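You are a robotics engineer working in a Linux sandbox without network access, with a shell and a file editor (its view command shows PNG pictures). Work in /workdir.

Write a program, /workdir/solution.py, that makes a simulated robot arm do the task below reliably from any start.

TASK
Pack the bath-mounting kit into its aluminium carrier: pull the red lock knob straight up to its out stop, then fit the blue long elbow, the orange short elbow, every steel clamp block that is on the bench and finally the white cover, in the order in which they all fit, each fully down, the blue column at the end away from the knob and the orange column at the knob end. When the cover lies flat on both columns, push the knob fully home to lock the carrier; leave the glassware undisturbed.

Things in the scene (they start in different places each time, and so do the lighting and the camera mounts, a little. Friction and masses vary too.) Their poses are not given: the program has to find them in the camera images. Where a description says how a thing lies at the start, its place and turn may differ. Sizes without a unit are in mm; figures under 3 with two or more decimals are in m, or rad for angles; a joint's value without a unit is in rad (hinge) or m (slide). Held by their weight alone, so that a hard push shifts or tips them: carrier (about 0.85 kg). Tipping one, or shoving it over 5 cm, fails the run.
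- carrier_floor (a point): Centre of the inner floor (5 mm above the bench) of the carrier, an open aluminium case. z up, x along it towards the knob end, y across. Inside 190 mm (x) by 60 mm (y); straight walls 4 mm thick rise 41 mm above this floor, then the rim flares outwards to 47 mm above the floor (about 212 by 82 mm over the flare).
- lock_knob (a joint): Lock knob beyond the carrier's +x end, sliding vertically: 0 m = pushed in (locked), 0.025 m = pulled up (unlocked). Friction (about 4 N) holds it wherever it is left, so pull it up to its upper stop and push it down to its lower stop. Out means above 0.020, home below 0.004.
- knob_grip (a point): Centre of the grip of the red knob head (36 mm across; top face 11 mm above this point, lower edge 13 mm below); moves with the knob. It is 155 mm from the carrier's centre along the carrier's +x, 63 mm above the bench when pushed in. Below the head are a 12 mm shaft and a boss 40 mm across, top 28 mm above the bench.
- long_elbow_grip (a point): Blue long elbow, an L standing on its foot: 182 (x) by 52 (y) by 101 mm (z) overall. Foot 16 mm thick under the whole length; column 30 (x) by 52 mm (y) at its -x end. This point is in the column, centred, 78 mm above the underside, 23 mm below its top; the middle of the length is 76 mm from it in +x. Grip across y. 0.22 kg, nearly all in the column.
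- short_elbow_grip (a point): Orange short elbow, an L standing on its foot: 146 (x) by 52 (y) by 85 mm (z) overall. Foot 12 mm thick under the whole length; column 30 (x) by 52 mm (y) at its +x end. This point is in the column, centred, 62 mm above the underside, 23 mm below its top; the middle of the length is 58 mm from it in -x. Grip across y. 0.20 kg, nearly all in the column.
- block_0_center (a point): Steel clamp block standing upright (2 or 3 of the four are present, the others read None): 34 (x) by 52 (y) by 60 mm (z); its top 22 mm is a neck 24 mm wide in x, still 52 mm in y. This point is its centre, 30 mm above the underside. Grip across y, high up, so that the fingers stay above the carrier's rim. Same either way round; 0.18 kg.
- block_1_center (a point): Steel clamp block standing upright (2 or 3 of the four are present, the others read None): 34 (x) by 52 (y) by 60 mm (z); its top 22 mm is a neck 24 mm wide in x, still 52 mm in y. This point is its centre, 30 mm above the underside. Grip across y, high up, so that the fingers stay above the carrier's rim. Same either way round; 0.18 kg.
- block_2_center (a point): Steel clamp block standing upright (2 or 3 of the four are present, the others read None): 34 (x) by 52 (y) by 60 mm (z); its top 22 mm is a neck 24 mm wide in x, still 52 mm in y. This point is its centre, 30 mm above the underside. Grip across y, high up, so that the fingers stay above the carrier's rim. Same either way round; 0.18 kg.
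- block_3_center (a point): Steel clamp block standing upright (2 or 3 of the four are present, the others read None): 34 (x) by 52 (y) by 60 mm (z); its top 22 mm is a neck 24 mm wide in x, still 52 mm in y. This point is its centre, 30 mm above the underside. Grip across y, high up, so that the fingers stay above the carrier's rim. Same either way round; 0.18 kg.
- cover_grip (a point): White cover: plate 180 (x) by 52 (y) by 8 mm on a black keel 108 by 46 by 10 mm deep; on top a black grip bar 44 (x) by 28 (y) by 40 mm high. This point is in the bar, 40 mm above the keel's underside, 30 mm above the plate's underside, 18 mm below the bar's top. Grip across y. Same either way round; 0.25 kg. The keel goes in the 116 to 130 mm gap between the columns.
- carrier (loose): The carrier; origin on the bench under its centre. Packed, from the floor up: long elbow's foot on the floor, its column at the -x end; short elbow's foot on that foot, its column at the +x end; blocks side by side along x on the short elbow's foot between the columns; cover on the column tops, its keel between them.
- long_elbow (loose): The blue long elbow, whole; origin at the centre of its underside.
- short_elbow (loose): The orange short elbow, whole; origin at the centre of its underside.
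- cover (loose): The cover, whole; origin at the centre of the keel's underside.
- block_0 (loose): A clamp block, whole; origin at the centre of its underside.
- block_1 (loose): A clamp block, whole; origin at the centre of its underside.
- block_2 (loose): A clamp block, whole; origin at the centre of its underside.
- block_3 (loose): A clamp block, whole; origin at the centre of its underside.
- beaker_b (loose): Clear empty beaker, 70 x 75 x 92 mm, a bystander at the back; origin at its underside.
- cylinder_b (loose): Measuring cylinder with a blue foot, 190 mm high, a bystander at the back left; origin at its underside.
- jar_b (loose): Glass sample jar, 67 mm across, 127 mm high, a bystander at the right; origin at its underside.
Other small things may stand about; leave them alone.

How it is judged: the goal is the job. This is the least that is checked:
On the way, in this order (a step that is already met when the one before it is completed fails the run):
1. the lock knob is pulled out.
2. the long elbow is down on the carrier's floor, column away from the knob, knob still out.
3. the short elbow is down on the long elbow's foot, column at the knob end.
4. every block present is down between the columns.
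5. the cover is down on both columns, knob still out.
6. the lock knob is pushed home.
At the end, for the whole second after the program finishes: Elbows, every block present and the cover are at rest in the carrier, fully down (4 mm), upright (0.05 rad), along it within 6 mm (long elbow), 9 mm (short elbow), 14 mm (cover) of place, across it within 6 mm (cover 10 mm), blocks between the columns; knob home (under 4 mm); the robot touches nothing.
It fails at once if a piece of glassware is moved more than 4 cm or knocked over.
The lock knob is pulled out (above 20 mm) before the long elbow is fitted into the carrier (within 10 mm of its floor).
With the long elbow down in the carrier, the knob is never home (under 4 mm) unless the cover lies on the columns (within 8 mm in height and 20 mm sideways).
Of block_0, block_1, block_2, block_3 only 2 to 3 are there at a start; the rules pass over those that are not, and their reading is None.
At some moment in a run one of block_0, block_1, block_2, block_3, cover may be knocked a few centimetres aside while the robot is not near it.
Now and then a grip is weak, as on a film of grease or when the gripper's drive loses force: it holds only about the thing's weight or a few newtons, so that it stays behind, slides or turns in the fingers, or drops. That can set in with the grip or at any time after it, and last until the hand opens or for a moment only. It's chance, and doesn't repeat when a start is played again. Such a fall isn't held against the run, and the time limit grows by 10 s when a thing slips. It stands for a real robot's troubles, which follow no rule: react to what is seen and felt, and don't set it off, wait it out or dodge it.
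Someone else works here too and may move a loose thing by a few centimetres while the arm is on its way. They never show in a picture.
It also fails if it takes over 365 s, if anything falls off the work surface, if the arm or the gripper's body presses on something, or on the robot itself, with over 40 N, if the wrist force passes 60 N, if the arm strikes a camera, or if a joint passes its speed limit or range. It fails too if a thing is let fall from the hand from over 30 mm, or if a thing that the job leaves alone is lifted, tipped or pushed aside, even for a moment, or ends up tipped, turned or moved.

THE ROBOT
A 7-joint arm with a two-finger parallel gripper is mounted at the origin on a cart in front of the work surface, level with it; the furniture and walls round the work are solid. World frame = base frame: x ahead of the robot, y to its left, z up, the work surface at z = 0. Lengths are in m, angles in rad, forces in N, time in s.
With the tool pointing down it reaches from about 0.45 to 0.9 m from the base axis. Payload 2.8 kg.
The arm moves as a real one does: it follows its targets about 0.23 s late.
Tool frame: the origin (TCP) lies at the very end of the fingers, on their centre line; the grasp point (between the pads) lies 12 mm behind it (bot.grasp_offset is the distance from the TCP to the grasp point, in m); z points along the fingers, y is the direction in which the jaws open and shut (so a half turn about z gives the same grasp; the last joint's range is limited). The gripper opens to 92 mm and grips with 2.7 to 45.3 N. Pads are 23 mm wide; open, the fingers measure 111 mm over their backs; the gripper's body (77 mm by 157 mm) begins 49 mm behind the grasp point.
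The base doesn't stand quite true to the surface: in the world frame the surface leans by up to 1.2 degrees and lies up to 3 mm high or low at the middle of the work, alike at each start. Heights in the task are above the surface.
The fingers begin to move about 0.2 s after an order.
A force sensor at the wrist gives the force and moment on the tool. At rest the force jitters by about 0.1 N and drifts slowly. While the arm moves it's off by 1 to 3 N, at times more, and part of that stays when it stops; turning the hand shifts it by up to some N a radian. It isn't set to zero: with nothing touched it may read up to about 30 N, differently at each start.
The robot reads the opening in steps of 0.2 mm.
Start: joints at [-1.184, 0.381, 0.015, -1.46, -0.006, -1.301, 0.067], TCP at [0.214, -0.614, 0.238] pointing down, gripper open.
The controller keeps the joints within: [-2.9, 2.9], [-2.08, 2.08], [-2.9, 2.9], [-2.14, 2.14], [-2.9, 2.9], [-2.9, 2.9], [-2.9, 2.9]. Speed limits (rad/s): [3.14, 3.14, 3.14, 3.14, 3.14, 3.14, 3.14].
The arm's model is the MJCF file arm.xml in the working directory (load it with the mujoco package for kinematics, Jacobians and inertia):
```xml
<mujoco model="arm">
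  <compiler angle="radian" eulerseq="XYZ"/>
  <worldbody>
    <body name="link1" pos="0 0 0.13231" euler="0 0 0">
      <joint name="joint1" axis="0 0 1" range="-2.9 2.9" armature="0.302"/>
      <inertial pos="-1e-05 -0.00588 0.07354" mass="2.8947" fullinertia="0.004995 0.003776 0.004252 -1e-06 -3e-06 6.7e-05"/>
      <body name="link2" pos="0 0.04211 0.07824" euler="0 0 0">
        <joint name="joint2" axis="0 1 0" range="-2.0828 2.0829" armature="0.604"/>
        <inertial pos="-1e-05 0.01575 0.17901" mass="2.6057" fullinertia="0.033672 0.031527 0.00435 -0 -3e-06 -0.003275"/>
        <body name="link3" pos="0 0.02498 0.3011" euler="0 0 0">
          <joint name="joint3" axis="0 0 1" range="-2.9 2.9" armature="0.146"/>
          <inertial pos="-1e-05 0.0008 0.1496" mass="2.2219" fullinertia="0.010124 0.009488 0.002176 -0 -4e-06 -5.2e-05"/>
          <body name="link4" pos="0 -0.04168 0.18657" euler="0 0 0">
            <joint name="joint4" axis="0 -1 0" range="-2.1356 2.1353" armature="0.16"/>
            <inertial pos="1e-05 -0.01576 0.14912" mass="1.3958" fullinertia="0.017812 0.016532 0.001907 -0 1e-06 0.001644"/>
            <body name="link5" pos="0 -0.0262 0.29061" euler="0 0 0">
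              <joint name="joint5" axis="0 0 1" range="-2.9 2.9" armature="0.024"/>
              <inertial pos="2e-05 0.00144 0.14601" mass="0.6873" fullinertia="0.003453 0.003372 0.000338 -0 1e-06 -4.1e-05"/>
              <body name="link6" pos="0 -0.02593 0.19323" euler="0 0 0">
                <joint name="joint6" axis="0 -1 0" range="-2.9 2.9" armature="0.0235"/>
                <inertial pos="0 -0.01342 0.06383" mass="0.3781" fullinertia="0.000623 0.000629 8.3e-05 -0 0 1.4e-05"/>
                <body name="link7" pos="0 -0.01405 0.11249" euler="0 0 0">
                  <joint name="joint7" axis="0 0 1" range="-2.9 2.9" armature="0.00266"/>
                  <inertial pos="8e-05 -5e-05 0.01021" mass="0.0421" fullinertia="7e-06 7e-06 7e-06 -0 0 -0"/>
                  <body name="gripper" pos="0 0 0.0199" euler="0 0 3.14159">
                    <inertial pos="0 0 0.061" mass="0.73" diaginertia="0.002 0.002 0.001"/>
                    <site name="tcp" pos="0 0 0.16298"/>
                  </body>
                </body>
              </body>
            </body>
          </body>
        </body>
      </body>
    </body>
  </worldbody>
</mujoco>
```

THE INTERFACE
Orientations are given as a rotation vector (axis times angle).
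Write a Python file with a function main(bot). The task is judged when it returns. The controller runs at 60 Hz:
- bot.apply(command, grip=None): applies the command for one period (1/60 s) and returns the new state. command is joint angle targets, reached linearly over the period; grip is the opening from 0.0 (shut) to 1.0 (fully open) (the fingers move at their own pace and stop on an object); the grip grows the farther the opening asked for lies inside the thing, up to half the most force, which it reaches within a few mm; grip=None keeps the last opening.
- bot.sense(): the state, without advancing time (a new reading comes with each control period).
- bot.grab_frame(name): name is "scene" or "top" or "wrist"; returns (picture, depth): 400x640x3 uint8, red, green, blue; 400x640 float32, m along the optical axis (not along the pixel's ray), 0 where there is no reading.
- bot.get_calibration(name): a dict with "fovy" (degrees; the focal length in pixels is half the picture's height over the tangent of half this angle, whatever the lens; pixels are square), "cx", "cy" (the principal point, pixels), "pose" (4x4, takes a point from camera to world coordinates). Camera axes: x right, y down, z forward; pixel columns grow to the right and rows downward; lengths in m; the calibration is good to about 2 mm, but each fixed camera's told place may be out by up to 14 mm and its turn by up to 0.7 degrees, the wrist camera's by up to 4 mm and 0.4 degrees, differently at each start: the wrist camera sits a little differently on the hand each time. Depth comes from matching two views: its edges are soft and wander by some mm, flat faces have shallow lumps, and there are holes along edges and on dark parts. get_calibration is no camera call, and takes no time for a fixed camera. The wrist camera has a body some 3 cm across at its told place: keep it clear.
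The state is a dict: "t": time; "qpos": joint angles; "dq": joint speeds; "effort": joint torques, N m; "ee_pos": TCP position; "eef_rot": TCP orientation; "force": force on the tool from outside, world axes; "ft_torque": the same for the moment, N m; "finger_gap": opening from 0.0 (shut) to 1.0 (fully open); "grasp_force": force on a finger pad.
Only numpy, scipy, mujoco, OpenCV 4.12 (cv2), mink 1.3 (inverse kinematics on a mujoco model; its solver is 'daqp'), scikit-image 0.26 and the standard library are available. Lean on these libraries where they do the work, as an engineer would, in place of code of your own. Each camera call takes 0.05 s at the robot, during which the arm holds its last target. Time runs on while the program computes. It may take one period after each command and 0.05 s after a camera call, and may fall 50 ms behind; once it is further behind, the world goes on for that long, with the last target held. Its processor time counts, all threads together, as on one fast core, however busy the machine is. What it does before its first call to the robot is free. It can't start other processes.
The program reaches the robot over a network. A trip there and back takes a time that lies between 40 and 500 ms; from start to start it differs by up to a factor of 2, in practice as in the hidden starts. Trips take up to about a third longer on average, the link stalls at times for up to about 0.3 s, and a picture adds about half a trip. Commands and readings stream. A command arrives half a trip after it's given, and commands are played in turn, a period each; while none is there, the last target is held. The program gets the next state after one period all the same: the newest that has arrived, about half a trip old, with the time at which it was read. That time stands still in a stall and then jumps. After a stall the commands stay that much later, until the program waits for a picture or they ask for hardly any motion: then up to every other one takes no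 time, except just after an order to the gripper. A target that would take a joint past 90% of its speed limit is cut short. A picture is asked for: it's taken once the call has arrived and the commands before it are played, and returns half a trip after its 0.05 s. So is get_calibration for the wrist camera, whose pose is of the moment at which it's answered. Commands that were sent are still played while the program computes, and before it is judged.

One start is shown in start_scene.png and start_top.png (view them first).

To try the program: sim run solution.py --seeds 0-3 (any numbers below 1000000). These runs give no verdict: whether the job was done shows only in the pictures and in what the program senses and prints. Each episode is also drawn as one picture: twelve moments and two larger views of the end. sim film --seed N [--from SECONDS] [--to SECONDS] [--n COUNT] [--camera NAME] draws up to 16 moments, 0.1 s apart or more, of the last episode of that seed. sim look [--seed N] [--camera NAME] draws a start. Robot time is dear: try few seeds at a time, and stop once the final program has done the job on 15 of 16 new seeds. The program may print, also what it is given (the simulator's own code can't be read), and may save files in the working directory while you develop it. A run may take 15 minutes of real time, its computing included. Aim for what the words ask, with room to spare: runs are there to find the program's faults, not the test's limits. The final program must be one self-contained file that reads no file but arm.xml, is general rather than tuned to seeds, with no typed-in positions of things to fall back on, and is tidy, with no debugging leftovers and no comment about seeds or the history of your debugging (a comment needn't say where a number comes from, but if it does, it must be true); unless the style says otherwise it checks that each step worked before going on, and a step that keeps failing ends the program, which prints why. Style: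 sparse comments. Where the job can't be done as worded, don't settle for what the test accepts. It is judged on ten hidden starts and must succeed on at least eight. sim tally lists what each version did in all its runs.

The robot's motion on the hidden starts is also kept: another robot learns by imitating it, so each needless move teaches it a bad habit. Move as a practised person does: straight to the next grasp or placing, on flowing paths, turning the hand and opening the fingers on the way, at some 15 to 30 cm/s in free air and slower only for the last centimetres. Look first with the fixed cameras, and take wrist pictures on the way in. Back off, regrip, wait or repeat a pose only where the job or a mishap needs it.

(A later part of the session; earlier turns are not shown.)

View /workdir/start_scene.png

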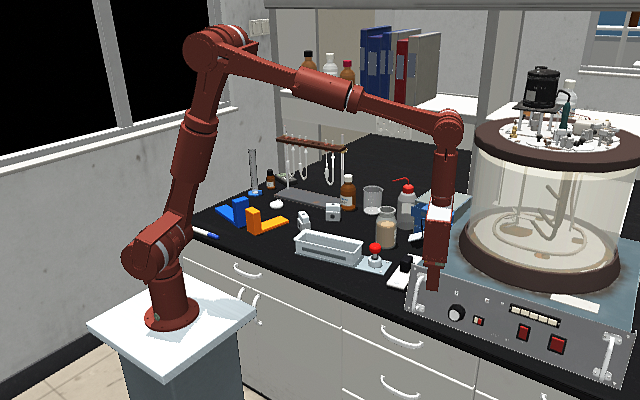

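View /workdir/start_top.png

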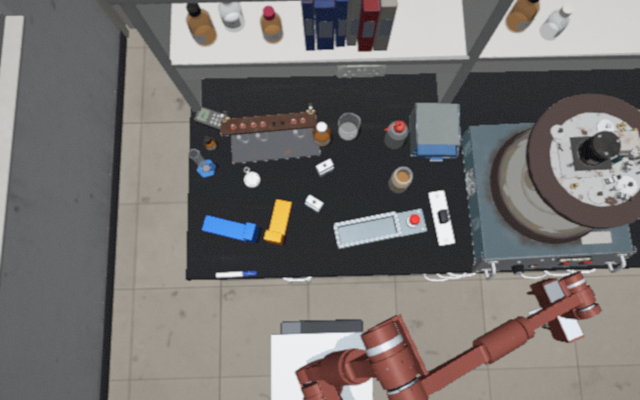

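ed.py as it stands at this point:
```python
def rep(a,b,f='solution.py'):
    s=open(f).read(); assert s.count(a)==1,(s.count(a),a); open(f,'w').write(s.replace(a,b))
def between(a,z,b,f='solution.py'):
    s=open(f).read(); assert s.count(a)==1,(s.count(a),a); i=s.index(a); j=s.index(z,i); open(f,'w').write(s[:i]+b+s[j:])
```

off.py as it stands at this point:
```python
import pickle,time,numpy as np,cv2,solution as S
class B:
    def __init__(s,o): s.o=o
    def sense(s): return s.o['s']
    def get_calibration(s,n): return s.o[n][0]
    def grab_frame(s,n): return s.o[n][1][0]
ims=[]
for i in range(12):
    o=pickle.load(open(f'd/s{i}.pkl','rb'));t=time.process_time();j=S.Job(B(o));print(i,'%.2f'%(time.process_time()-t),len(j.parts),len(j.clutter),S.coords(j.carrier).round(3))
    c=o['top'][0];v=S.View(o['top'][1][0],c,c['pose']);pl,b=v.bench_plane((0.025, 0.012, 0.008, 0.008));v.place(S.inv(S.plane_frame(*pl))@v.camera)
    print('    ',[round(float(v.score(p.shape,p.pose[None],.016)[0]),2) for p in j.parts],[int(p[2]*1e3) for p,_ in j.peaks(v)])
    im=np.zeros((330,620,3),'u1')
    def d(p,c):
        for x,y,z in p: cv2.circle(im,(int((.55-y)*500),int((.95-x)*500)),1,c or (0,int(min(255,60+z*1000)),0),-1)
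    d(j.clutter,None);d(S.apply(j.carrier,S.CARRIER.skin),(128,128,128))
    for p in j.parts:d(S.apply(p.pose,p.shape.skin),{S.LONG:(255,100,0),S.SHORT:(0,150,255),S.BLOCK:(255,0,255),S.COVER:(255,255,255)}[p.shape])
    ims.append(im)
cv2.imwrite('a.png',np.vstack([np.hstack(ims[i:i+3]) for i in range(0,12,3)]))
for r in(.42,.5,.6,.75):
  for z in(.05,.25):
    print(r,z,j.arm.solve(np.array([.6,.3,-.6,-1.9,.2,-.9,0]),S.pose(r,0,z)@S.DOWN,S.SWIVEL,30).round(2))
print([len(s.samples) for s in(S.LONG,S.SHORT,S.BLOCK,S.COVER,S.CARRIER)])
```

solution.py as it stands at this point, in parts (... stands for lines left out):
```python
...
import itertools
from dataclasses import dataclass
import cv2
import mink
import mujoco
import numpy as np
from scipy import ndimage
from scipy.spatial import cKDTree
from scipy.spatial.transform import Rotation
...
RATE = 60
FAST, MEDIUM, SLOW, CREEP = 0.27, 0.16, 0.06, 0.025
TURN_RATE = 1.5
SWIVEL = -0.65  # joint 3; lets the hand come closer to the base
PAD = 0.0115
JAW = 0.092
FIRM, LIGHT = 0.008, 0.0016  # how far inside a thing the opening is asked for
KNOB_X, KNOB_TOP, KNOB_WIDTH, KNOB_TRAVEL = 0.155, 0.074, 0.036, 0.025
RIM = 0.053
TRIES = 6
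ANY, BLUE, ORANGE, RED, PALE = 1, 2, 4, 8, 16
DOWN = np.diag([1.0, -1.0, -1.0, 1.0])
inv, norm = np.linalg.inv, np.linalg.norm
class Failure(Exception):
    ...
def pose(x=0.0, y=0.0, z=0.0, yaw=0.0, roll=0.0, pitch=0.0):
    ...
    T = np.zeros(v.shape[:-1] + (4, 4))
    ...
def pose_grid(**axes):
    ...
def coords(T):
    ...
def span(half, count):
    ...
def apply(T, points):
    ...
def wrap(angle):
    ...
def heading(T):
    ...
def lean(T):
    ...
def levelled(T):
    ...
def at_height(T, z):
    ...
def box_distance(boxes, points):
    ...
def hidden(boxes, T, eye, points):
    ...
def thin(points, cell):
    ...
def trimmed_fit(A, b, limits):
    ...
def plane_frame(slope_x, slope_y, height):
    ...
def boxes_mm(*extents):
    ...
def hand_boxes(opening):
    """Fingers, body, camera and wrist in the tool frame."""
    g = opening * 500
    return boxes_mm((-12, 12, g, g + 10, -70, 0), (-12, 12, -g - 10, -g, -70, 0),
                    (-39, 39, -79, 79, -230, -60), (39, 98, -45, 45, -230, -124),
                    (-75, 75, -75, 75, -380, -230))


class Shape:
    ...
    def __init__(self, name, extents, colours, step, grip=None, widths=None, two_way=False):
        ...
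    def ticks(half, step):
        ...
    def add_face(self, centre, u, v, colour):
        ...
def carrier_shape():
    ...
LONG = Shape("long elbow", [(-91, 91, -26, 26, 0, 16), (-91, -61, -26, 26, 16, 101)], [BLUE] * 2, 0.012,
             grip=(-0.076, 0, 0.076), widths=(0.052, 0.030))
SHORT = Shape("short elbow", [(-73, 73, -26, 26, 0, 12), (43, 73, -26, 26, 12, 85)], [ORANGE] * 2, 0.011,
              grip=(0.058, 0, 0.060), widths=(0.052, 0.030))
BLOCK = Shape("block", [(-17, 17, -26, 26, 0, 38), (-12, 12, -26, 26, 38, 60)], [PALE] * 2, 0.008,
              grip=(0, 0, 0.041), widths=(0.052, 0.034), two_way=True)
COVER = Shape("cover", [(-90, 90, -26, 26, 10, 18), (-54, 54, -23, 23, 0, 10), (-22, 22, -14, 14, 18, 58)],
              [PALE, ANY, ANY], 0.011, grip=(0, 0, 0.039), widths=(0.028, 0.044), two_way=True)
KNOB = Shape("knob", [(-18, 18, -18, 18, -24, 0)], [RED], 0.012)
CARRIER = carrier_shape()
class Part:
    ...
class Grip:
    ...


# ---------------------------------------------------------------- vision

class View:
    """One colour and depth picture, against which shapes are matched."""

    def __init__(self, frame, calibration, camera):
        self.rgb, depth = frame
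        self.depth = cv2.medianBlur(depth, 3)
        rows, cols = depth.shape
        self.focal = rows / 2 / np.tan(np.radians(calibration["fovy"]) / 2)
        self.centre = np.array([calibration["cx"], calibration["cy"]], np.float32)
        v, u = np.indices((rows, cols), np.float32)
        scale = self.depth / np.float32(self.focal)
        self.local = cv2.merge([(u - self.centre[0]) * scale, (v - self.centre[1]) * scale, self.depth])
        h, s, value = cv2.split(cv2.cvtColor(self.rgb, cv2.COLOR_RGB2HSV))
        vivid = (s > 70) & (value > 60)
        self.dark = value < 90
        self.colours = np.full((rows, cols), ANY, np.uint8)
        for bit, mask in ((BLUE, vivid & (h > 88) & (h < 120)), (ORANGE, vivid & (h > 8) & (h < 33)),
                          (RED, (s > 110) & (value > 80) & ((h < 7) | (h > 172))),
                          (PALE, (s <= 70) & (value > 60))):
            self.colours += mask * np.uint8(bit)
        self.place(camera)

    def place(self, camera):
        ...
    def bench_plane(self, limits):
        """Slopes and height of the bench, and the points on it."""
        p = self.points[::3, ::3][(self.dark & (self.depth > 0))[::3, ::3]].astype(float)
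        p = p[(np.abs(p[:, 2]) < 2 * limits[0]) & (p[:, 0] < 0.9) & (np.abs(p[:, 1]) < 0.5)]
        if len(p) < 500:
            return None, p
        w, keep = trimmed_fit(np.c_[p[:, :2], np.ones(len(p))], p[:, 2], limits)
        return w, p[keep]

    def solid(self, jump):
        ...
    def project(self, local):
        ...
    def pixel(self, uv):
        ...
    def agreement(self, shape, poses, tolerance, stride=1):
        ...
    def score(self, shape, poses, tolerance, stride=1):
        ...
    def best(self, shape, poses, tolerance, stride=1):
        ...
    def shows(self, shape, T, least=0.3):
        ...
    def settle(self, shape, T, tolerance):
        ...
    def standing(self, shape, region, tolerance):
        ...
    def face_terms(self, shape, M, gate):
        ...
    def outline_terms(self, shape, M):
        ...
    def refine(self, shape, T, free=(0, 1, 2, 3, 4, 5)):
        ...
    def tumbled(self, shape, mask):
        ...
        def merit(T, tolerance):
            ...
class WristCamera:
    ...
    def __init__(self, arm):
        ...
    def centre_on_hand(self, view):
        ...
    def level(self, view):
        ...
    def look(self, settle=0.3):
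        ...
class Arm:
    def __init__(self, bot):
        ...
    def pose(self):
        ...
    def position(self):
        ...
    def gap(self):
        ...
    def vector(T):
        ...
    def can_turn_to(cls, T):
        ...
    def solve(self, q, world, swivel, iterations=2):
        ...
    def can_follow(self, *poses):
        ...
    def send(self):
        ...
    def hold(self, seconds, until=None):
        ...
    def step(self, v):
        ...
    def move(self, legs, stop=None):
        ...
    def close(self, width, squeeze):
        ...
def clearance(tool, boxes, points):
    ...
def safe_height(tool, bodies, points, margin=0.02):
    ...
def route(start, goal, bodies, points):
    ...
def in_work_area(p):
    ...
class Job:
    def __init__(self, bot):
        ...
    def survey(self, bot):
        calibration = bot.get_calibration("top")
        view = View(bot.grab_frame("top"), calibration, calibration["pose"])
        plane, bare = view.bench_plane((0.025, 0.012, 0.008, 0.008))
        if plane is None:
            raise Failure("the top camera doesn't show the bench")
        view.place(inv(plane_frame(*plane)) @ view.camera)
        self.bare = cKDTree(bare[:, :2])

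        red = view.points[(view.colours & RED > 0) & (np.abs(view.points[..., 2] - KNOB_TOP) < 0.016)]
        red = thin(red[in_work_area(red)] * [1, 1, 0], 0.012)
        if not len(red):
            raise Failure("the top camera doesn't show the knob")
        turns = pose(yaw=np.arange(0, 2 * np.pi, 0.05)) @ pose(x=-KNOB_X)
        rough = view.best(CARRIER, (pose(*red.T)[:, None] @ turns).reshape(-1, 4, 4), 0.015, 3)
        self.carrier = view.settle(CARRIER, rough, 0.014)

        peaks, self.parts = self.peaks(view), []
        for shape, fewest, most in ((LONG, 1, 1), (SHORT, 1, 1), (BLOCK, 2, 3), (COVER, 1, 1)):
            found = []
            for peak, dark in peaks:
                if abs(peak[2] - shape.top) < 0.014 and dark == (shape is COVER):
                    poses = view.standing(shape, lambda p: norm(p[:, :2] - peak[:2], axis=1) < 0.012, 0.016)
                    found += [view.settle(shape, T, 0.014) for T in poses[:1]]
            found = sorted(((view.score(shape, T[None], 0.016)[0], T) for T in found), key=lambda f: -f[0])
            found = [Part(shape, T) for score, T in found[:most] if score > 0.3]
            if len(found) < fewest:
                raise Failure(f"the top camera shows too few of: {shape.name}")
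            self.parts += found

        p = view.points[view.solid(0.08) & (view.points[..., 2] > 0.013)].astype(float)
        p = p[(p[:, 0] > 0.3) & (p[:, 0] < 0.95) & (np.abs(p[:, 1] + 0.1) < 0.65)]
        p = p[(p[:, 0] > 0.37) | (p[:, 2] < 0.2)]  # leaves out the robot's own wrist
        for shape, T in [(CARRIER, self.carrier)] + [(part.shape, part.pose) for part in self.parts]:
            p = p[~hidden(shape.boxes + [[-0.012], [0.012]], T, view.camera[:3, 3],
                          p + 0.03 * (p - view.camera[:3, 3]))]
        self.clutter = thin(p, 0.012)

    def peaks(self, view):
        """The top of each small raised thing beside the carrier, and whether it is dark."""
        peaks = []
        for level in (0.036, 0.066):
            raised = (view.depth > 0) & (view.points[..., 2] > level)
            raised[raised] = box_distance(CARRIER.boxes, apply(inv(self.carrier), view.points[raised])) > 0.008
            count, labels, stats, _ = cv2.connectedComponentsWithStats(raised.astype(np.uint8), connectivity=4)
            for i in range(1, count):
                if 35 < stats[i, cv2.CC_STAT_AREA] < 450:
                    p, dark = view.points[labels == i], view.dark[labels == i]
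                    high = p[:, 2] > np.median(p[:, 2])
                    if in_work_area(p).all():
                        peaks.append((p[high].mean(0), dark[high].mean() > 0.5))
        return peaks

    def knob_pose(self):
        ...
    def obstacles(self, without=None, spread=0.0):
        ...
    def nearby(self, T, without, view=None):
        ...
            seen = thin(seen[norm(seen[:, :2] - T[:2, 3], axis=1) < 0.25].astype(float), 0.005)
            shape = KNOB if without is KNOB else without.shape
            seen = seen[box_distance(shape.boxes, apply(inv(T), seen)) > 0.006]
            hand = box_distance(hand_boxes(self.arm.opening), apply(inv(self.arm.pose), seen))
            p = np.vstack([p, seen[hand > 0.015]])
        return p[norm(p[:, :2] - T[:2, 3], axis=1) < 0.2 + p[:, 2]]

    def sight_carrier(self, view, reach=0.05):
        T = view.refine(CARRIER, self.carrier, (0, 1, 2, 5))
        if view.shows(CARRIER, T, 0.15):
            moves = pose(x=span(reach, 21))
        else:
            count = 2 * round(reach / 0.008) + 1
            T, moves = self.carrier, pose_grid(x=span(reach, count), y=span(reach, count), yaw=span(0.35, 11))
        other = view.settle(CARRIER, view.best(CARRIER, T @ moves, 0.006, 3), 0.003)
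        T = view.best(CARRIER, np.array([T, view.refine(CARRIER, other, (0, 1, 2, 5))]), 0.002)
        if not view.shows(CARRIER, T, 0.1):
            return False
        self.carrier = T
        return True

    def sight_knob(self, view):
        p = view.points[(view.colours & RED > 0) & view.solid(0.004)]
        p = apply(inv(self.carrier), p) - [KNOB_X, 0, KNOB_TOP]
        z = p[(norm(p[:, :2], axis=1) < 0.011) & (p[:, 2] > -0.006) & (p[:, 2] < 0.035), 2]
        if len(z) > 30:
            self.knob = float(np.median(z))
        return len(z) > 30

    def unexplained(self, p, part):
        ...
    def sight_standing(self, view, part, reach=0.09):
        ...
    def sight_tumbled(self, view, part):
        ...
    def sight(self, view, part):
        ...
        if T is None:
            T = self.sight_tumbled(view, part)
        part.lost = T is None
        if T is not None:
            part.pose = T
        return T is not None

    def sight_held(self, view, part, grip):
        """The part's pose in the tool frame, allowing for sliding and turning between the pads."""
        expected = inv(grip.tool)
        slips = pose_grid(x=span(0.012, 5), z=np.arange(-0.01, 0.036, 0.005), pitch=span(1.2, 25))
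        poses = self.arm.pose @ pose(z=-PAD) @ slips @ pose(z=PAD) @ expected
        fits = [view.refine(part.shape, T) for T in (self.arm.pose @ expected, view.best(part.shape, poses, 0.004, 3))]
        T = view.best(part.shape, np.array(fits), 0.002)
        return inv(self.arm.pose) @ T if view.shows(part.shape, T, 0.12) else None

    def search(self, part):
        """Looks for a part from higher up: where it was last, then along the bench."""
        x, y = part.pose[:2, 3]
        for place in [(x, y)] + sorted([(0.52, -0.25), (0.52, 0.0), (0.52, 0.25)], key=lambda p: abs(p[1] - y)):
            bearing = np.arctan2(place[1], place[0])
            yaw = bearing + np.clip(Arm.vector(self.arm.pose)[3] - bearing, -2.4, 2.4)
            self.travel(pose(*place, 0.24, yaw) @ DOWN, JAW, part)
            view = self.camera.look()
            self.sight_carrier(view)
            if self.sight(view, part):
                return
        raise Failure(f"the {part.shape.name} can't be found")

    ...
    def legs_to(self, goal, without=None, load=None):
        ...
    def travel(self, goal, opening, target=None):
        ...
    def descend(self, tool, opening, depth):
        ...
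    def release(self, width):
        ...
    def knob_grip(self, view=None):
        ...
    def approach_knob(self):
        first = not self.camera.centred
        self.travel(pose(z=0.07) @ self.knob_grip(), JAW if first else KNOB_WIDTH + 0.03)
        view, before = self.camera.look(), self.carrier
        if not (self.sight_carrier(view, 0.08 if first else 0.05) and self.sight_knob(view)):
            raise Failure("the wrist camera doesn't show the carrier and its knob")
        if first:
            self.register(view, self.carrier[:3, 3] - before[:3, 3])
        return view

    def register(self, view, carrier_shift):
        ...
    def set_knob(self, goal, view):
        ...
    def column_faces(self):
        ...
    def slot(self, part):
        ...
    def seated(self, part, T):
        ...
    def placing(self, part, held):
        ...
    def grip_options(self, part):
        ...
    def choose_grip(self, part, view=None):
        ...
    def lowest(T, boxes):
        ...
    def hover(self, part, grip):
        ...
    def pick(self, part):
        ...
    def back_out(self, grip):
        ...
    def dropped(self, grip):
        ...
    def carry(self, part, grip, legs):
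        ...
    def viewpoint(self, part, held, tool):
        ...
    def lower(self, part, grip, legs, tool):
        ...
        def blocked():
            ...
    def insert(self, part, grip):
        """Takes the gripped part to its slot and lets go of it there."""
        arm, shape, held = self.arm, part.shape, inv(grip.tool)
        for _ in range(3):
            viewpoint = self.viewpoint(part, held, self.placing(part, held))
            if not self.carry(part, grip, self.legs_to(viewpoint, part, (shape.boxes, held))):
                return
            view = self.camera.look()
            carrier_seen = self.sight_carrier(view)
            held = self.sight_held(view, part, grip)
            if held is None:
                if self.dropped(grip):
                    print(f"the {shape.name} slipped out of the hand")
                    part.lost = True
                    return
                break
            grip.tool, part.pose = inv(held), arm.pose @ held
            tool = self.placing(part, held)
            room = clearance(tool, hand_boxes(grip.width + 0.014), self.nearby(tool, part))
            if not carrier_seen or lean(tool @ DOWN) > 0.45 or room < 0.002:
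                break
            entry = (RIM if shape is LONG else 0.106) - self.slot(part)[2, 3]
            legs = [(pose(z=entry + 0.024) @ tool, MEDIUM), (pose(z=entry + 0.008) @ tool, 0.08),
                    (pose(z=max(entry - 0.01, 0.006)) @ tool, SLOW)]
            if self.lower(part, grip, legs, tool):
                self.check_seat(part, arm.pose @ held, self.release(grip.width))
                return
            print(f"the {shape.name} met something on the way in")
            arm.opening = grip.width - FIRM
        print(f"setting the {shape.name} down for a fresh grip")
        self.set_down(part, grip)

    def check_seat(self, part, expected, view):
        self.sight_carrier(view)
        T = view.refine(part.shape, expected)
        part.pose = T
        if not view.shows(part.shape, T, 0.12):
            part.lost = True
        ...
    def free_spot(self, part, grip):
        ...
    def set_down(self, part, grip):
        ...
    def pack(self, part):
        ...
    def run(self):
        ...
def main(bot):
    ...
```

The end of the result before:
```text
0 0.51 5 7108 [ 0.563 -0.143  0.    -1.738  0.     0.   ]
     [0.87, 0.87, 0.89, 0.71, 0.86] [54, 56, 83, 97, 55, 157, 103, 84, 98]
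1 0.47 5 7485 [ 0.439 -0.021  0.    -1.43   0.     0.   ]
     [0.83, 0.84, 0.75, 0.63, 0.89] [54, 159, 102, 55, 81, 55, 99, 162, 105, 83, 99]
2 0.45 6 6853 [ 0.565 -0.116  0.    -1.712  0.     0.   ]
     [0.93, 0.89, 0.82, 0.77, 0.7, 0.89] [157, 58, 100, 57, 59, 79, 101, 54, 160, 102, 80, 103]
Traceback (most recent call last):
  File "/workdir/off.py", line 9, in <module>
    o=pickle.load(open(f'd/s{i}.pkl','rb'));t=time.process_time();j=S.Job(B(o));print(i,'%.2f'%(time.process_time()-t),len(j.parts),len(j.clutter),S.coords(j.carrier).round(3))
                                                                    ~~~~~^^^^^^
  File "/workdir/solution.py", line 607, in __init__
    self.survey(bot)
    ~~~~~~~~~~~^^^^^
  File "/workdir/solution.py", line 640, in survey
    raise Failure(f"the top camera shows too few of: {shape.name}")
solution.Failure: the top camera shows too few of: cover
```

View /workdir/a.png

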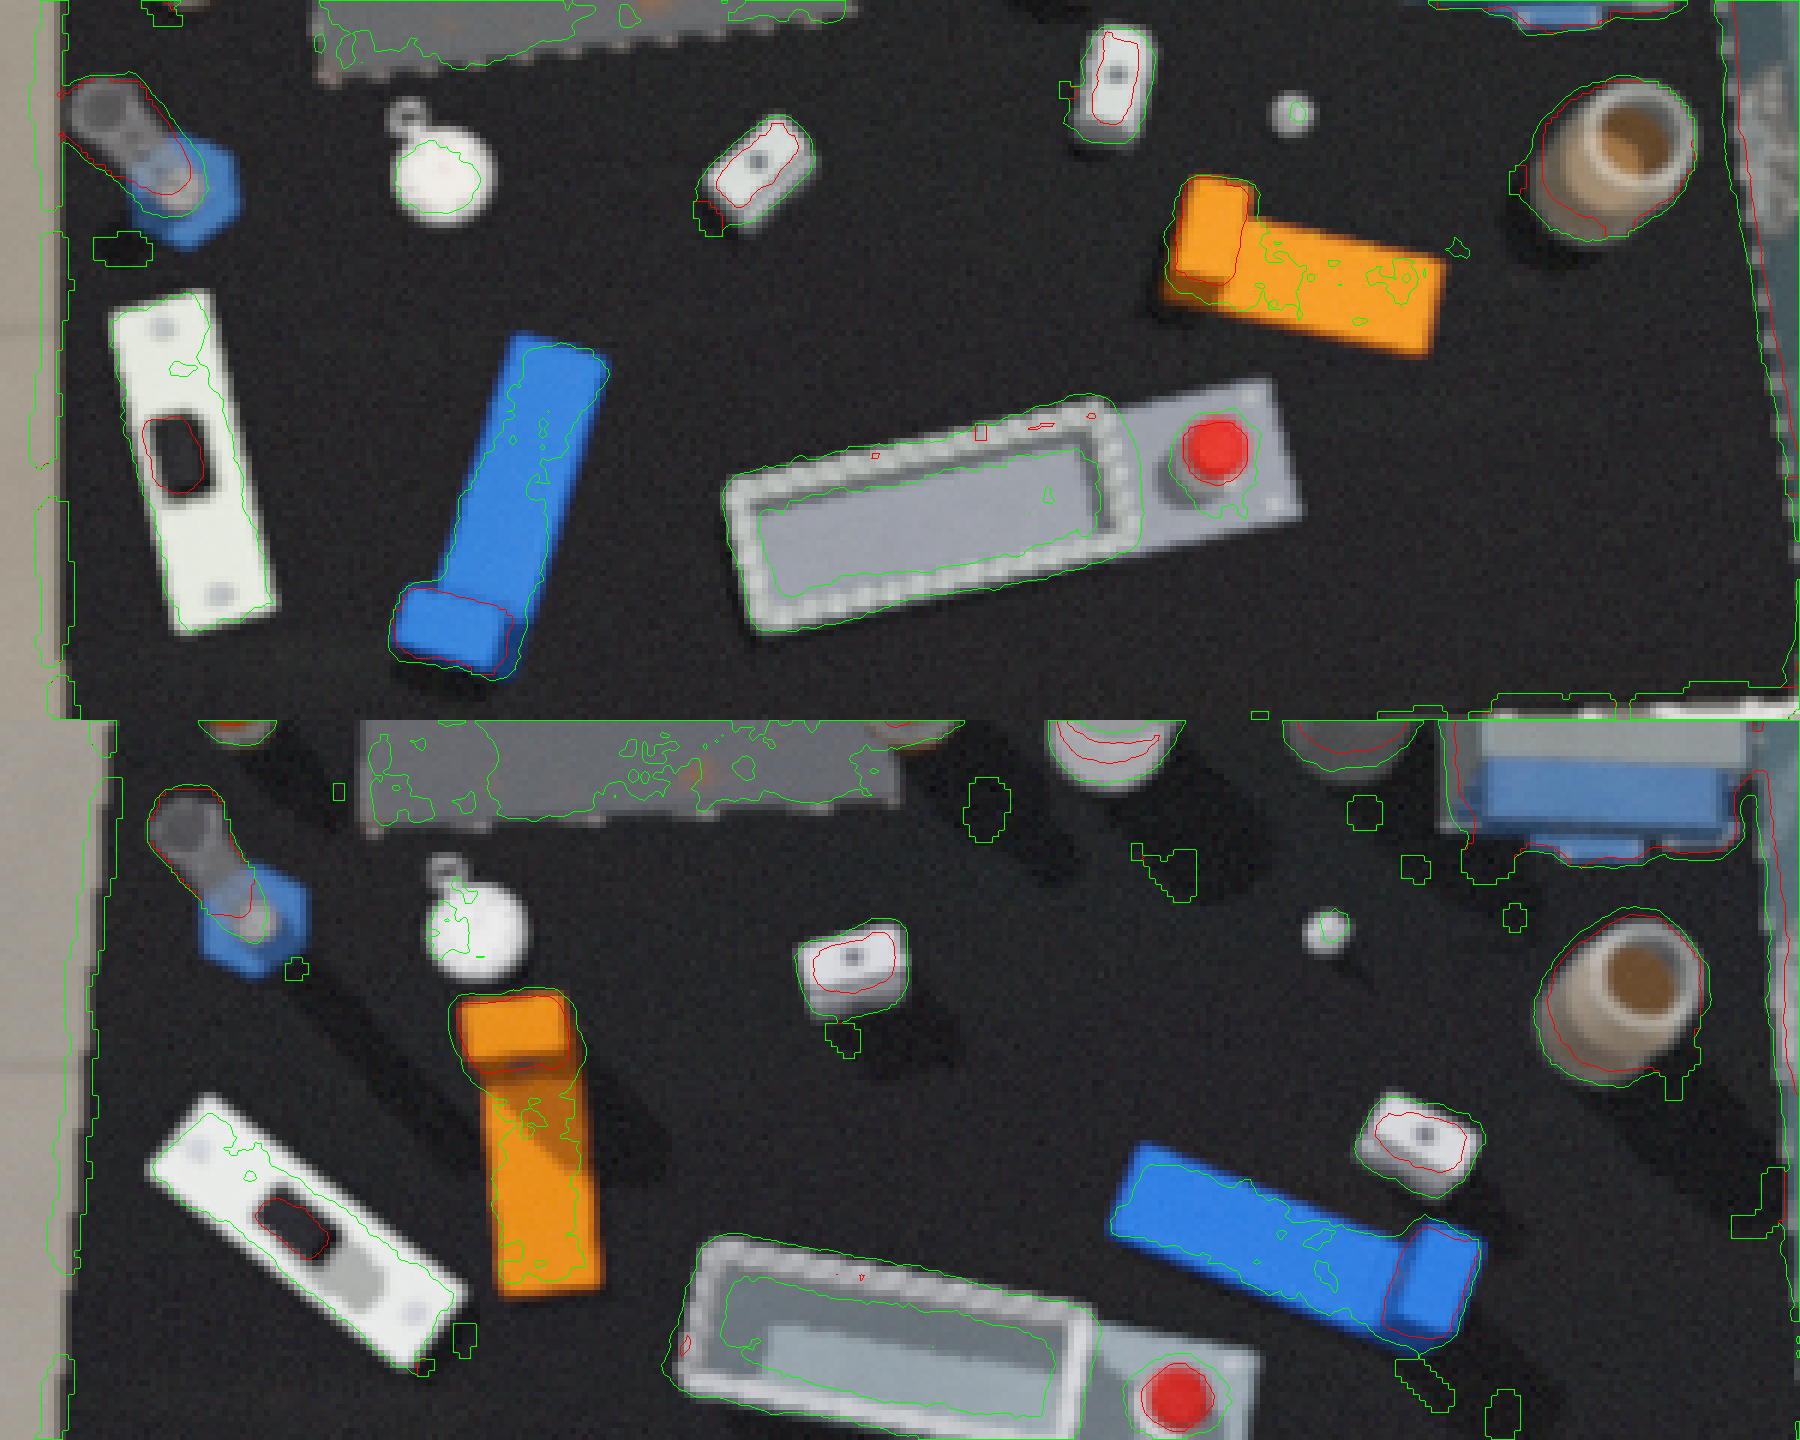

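```bash
cd /workdir; python - <<'E'
from ed import *
between("        for shape, fewest, most in","        p = view.points[view.solid(0.08)",'''        for shape, fewest, most in ((LONG, 1, 1), (SHORT, 1, 1), (COVER, 1, 1), (BLOCK, 2, 3)):
            fits, count = [], 0
            for peak in peaks:
                if abs(peak[2] - shape.top) < 0.015:
                    poses = view.standing(shape, lambda p: norm(p[:, :2] - peak[:2], axis=1) < 0.012, 0.016)
                    fits += [view.settle(shape, T, 0.014) for T in poses[:1]]
            for score, T in sorted(((view.score(shape, T[None], 0.016)[0], T) for T in fits), key=lambda f: -f[0]):
                if score > 0.3 and count < most and all(norm(T[:2, 3] - p.pose[:2, 3]) > 0.03 for p in self.parts):
                    self.parts.append(Part(shape, T))
                    count += 1
            if count < fewest:
                raise Failure(f"the top camera shows too few of: {shape.name}")

''')
rep(", and whether it is dark.",".")
between("                    p, dark = view","        return peaks",'''                    p = view.points[labels == i]
                    if in_work_area(p).all():
                        peaks.append(p[p[:, 2] > np.median(p[:, 2])].mean(0))
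''')
rep("        self.dark = value < 90\n","        self.brightness = value\n")
rep("(s <= 70) & (value > 60)","(s <= 70) & (value > dimmest)")
rep("def __init__(self, frame, calibration, camera):","def __init__(self, frame, calibration, camera, dimmest=60):")
rep('calibration, calibration["pose"])','calibration, calibration["pose"], dimmest=85)')
between("        p = self.points[::3, ::3]","        w, keep = trimmed_fit(np.c_[p",'''        p = self.points[::3, ::3].astype(float)
        low = (np.abs(p[..., 2]) < 2 * limits[0]) & (np.abs(p[..., 0] - 0.6) < 0.3) & (np.abs(p[..., 1]) < 0.5)
        if low.sum() < 500:
            return None, p[low]
        brightness = self.brightness[::3, ::3]
        p = p[low & (brightness < np.median(brightness[low]) + 25)]
''')
E
rm a.png; OMP_NUM_THREADS=1 OPENBLAS_NUM_THREADS=1 python off.py
```

View /workdir/a.png

```text
0 0.48 5 7114 [ 0.563 -0.143  0.    -1.728  0.     0.   ]
Traceback (most recent call last):
  File "/workdir/off.py", line 11, in <module>
    print('    ',[round(float(v.score(p.shape,p.pose[None],.016)[0]),2) for p in j.parts],[int(p[2]*1e3) for p,_ in j.peaks(v)])
                                                                                                             ^^^
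ValueError: too many values to unpack (expected 2)
```

```text
The path /workdir/a.png does not exist. Please provide a valid path.
```

```bash
cd /workdir; sed -i 's/for p,_ in j.peaks/for p in j.peaks/' off.py; OMP_NUM_THREADS=1 OPENBLAS_NUM_THREADS=1 python off.py
```

View /workdir/a.png

```text
0 0.50 5 7114 [ 0.563 -0.143  0.    -1.728  0.     0.   ]
     [0.88, 0.87, 0.85, 0.89, 0.74] [54, 56, 83, 97, 55, 157, 103, 84, 98]
1 0.51 5 7483 [ 0.439 -0.019  0.    -1.43   0.     0.   ]
     [0.83, 0.84, 0.89, 0.8, 0.64] [54, 159, 102, 55, 81, 55, 99, 162, 105, 83, 99]
2 0.48 6 6851 [ 0.565 -0.116  0.    -1.712  0.     0.   ]
     [0.93, 0.89, 0.9, 0.8, 0.74, 0.7] [158, 58, 100, 57, 59, 79, 101, 54, 160, 102, 80, 103]
3 0.42 5 7277 [ 0.547 -0.04   0.    -1.528  0.     0.   ]
     [0.97, 0.79, 0.89, 0.73, 0.51] [149, 59, 54, 83, 53, 101, 156, 108, 85, 102]
4 0.48 5 8016 [ 0.409  0.01   0.    -1.744  0.     0.   ]
     [0.89, 0.89, 0.92, 0.74, 0.7] [60, 101, 154, 80, 61, 97, 56, 102, 158, 82, 99]
5 0.44 5 7570 [ 0.43  -0.026  0.    -1.654  0.     0.   ]
     [0.92, 0.84, 0.84, 0.67, 0.69] [160, 58, 57, 95, 84, 56, 165, 105, 97, 86]
6 0.44 6 7266 [ 0.423 -0.097  0.    -1.604  0.     0.   ]
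     [0.9, 0.89, 0.86, 0.85, 0.71, 0.66] [154, 53, 55, 57, 82, 56, 98, 159, 84, 101]
7 0.40 5 7128 [ 0.479 -0.054  0.    -1.654  0.     0.   ]
     [0.89, 0.94, 0.92, 0.96, 0.81] [58, 155, 55, 80, 100, 57, 159, 82, 101]
8 0.41 6 7394 [ 0.423 -0.02   0.    -1.454  0.     0.   ]
     [0.8, 0.78, 0.81, 0.85, 0.66, 0.61] [54, 154, 54, 54, 58, 82, 100, 157, 83, 102]
9 0.42 6 7053 [ 0.468  0.024  0.    -1.464  0.     0.   ]
     [0.94, 0.87, 0.83, 0.75, 0.71, 0.55] [154, 58, 102, 59, 95, 83, 56, 58, 57, 159, 104, 96, 85]
10 0.40 5 7556 [ 0.491  0.069  0.    -1.707  0.     0.   ]
     [0.93, 0.85, 0.9, 0.79, 0.57] [103, 54, 158, 55, 80, 97, 58, 105, 160, 82, 98]
11 0.46 5 7931 [ 0.408 -0.014  0.    -1.744  0.     0.   ]
     [0.85, 0.9, 0.82, 0.76, 0.69] [55, 159, 56, 80, 58, 52, 94, 161, 104, 82, 96]
0.42 0.05 [ 0.69  0.33 -0.65 -2.1   0.28 -0.79 -0.13]
0.42 0.25 [ 0.78 -0.01 -0.65 -1.9  -0.   -1.25  0.13]
0.5 0.05 [ 0.62  0.49 -0.65 -1.91  0.39 -0.86 -0.23]
0.5 0.25 [ 0.66  0.21 -0.65 -1.72  0.13 -1.25 -0.02]
0.6 0.05 [ 0.54  0.67 -0.65 -1.66  0.47 -0.97 -0.28]
0.6 0.25 [ 0.54  0.44 -0.65 -1.47  0.27 -1.31 -0.13]
0.75 0.05 [ 0.4   0.93 -0.65 -1.22  0.55 -1.17 -0.27]
0.75 0.25 [ 0.37  0.77 -0.65 -1.02  0.43 -1.48 -0.18]
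[393, 414, 309, 479, 392]
```

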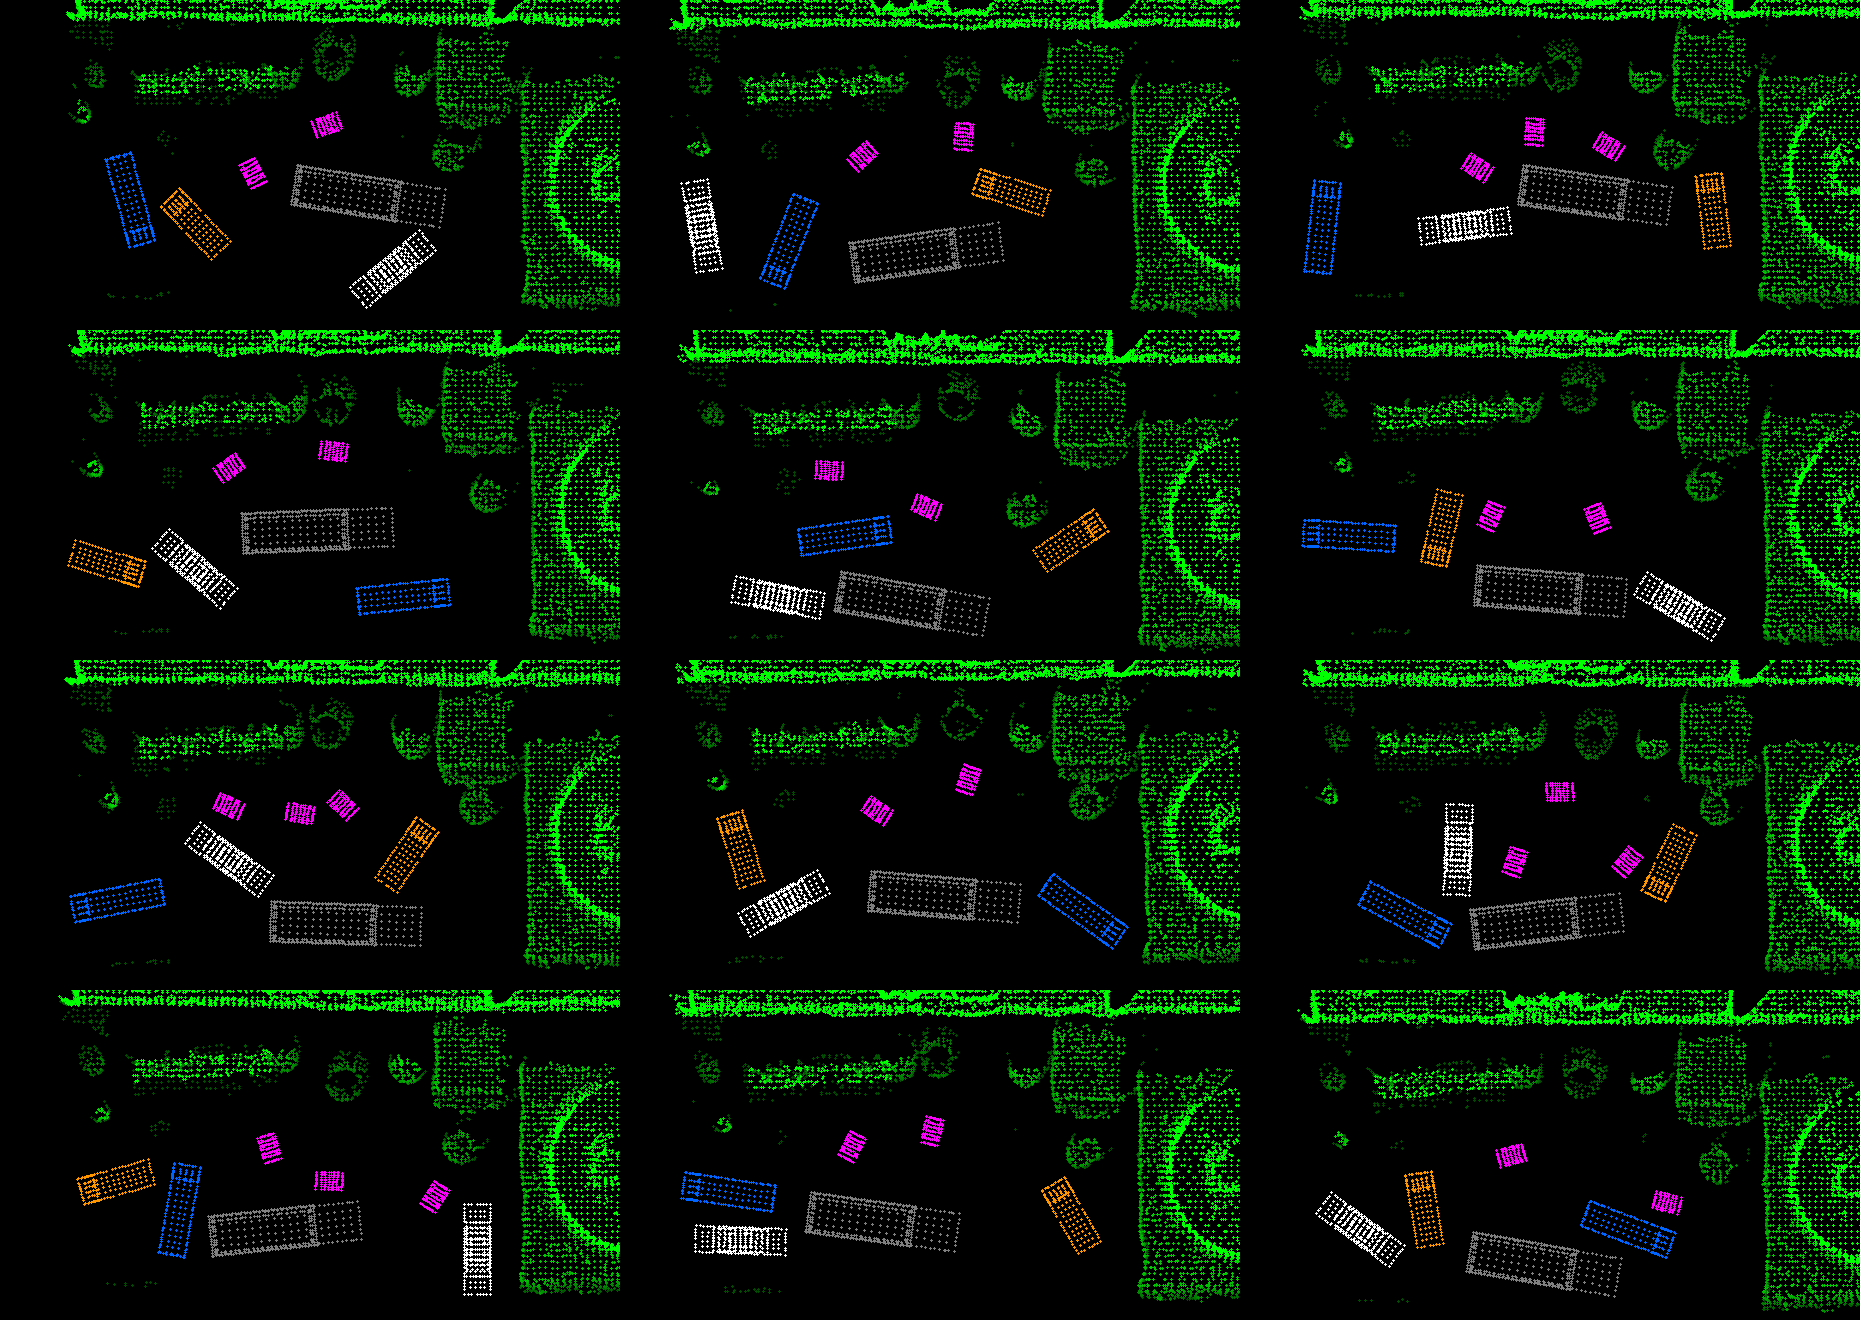

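```bash
cd /workdir; python - <<'E'
from ed import *
rep('''(-39, 39, -79, 79, -230, -60), (39, 98, -45, 45, -230, -124),
                    (-75, 75, -75, 75, -380, -230))''','''(-39, 39, -79, 79, -175, -60), (39, 98, -45, 45, -175, -124),
                    (-45, 45, -45, 45, -380, -175))''')
E
cat > tail.py <<'E'

import pickle as _pk, time as _tm
_main=main
np.set_printoptions(precision=1,suppress=True,linewidth=170)
def _c(T):
    v=coords(T);return np.r_[v[:3]*1e3,np.degrees(v[3:])]
class _Rec:
    def __init__(s,b): s.b=b;s.f=open('d/r_%s.pkl'%TAG,'wb');s.buf=[];s.t=0
    def put(s,*a,flush=False):
        s.buf.append(a)
        if flush or len(s.buf)>10: _pk.dump(s.buf,s.f);s.f.flush();s.buf=[]
    def sense(s): r=s.b.sense();s.put('sense',r);return r
    def get_calibration(s,n): r=s.b.get_calibration(n);s.put('cal',n,r);return r
    def grab_frame(s,n): r=s.b.grab_frame(n);s.put('frame',n,r,flush=True);return r
    def apply(s,q,g=None): r=s.b.apply(q,g);s.t=r['t'];s.put('apply',np.array(q),g,r);return r
_p=print
def print(*a): _p('%5.1f'%_R.t,*a,flush=True)
def _wrap(c,n,f):
    o=getattr(c,n)
    def w(*a,**k):
        r=o(*a,**k);f(r,*a);return r
    setattr(c,n,w)
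def _ag(v,sh,T): return '%.2f/%.2f'%tuple(x[0] for x in v.agreement(sh,T[None],.003))
_wrap(Job,'sight_carrier',lambda r,j,v,*a:print('  .carrier',r,_c(j.carrier)[:4],_ag(v,CARRIER,j.carrier)))
_wrap(Job,'sight_knob',lambda r,j,v:print('  .knob',r,'%.1f'%(j.knob*1e3)))
_wrap(Job,'sight',lambda r,j,v,p:print('  .sight',p.shape.name,r,_c(p.pose),_ag(v,p.shape,p.pose)))
_wrap(Job,'sight_held',lambda r,j,v,p,g:print('  .held',None if r is None else '%s %s'%(_c(g.tool@r),_ag(v,p.shape,j.arm.pose@r))))
_wrap(Job,'check_seat',lambda r,j,p,e,v:print('  .seat',p.shape.name,_c(inv(j.carrier)@p.pose),_ag(v,p.shape,p.pose)))
def main(bot):
    global _R
    _R=_Rec(bot)
    try: _main(_R)
    except Exception:
        import traceback;_p(traceback.format_exc())
    _R.grab_frame('wrist')
E
cat > go.sh <<'E'
#!/bin/bash
# go.sh seed [extra.py]
t=$1${2:+_${2%.py}}
(cat solution.py; echo "TAG='$t'"; cat tail.py $2) > dev_$t.py
sim run dev_$t.py --seeds $1 > d/log_$t.txt 2>&1; rm dev_$t.py
E
chmod +x go.sh
cat > x1.py <<'E'
def _run(j):
    v=j.approach_knob();j.descend(j.knob_grip(v),.06,.021);a=j.arm
    for s in (0,.5,1,1.5,2,3,5,8,20,36,8,3,2,1.5,1,.5,0):
        a.opening=KNOB_WIDTH-s/1e3;a.hold(1.);print(s,'%.2f %.1f'%(a.gap*1e3,a.state['grasp_force']),a.state['force'])
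Job.run=_run
E
./go.sh 0 x1.py; cat d/log_0_x1.txt
```

```text
seed 0: ran (23.28 s, 0.42 s of it while the program computed)
  peaks (forces smoothed over 0.04 s; joint_speed as a share of its limit): {'wrist_N': 2.98, 'joint_speed': 0.24}
  printed:
      3.3   .carrier True [ 563.8 -145.     0.1 -100.5] 0.32/0.00
      3.3   .knob True -0.0
      5.7 0 35.97 0.8 [  7.5  16.1 -27.6]
      6.7 0.5 35.52 3.4 [  7.6  15.9 -27.4]
      7.7 1 35.30 11.0 [  7.5  15.8 -27.2]
      8.7 1.5 35.08 21.5 [  7.4  15.8 -27.2]
      9.7 2 35.08 22.6 [  7.3  15.7 -27.1]
     10.7 3 35.08 22.7 [  7.4  15.8 -27. ]
     11.6 5 35.08 22.7 [  7.2  15.7 -27. ]
     12.7 8 35.08 22.6 [  7.4  15.8 -27. ]
     13.7 20 35.08 22.6 [  7.4  15.7 -27. ]
     14.6 36 35.08 22.7 [  7.3  15.7 -27.1]
     15.7 8 35.08 22.7 [  7.4  15.7 -27.2]
     16.6 3 35.08 22.6 [  7.3  15.8 -27. ]
     17.7 2 35.08 22.7 [  7.3  15.6 -27.1]
     18.6 1.5 35.08 21.5 [  7.4  15.7 -27.2]
     19.7 1 35.30 11.0 [  7.4  15.8 -27.2]
     20.6 0.5 35.52 3.4 [  7.7  15.8 -27.4]
     21.7 0 35.97 0.7 [  7.9  16.  -28.2]
seed 0 drawn, picture: /workdir/pics/film_15_0.png
1 run
```

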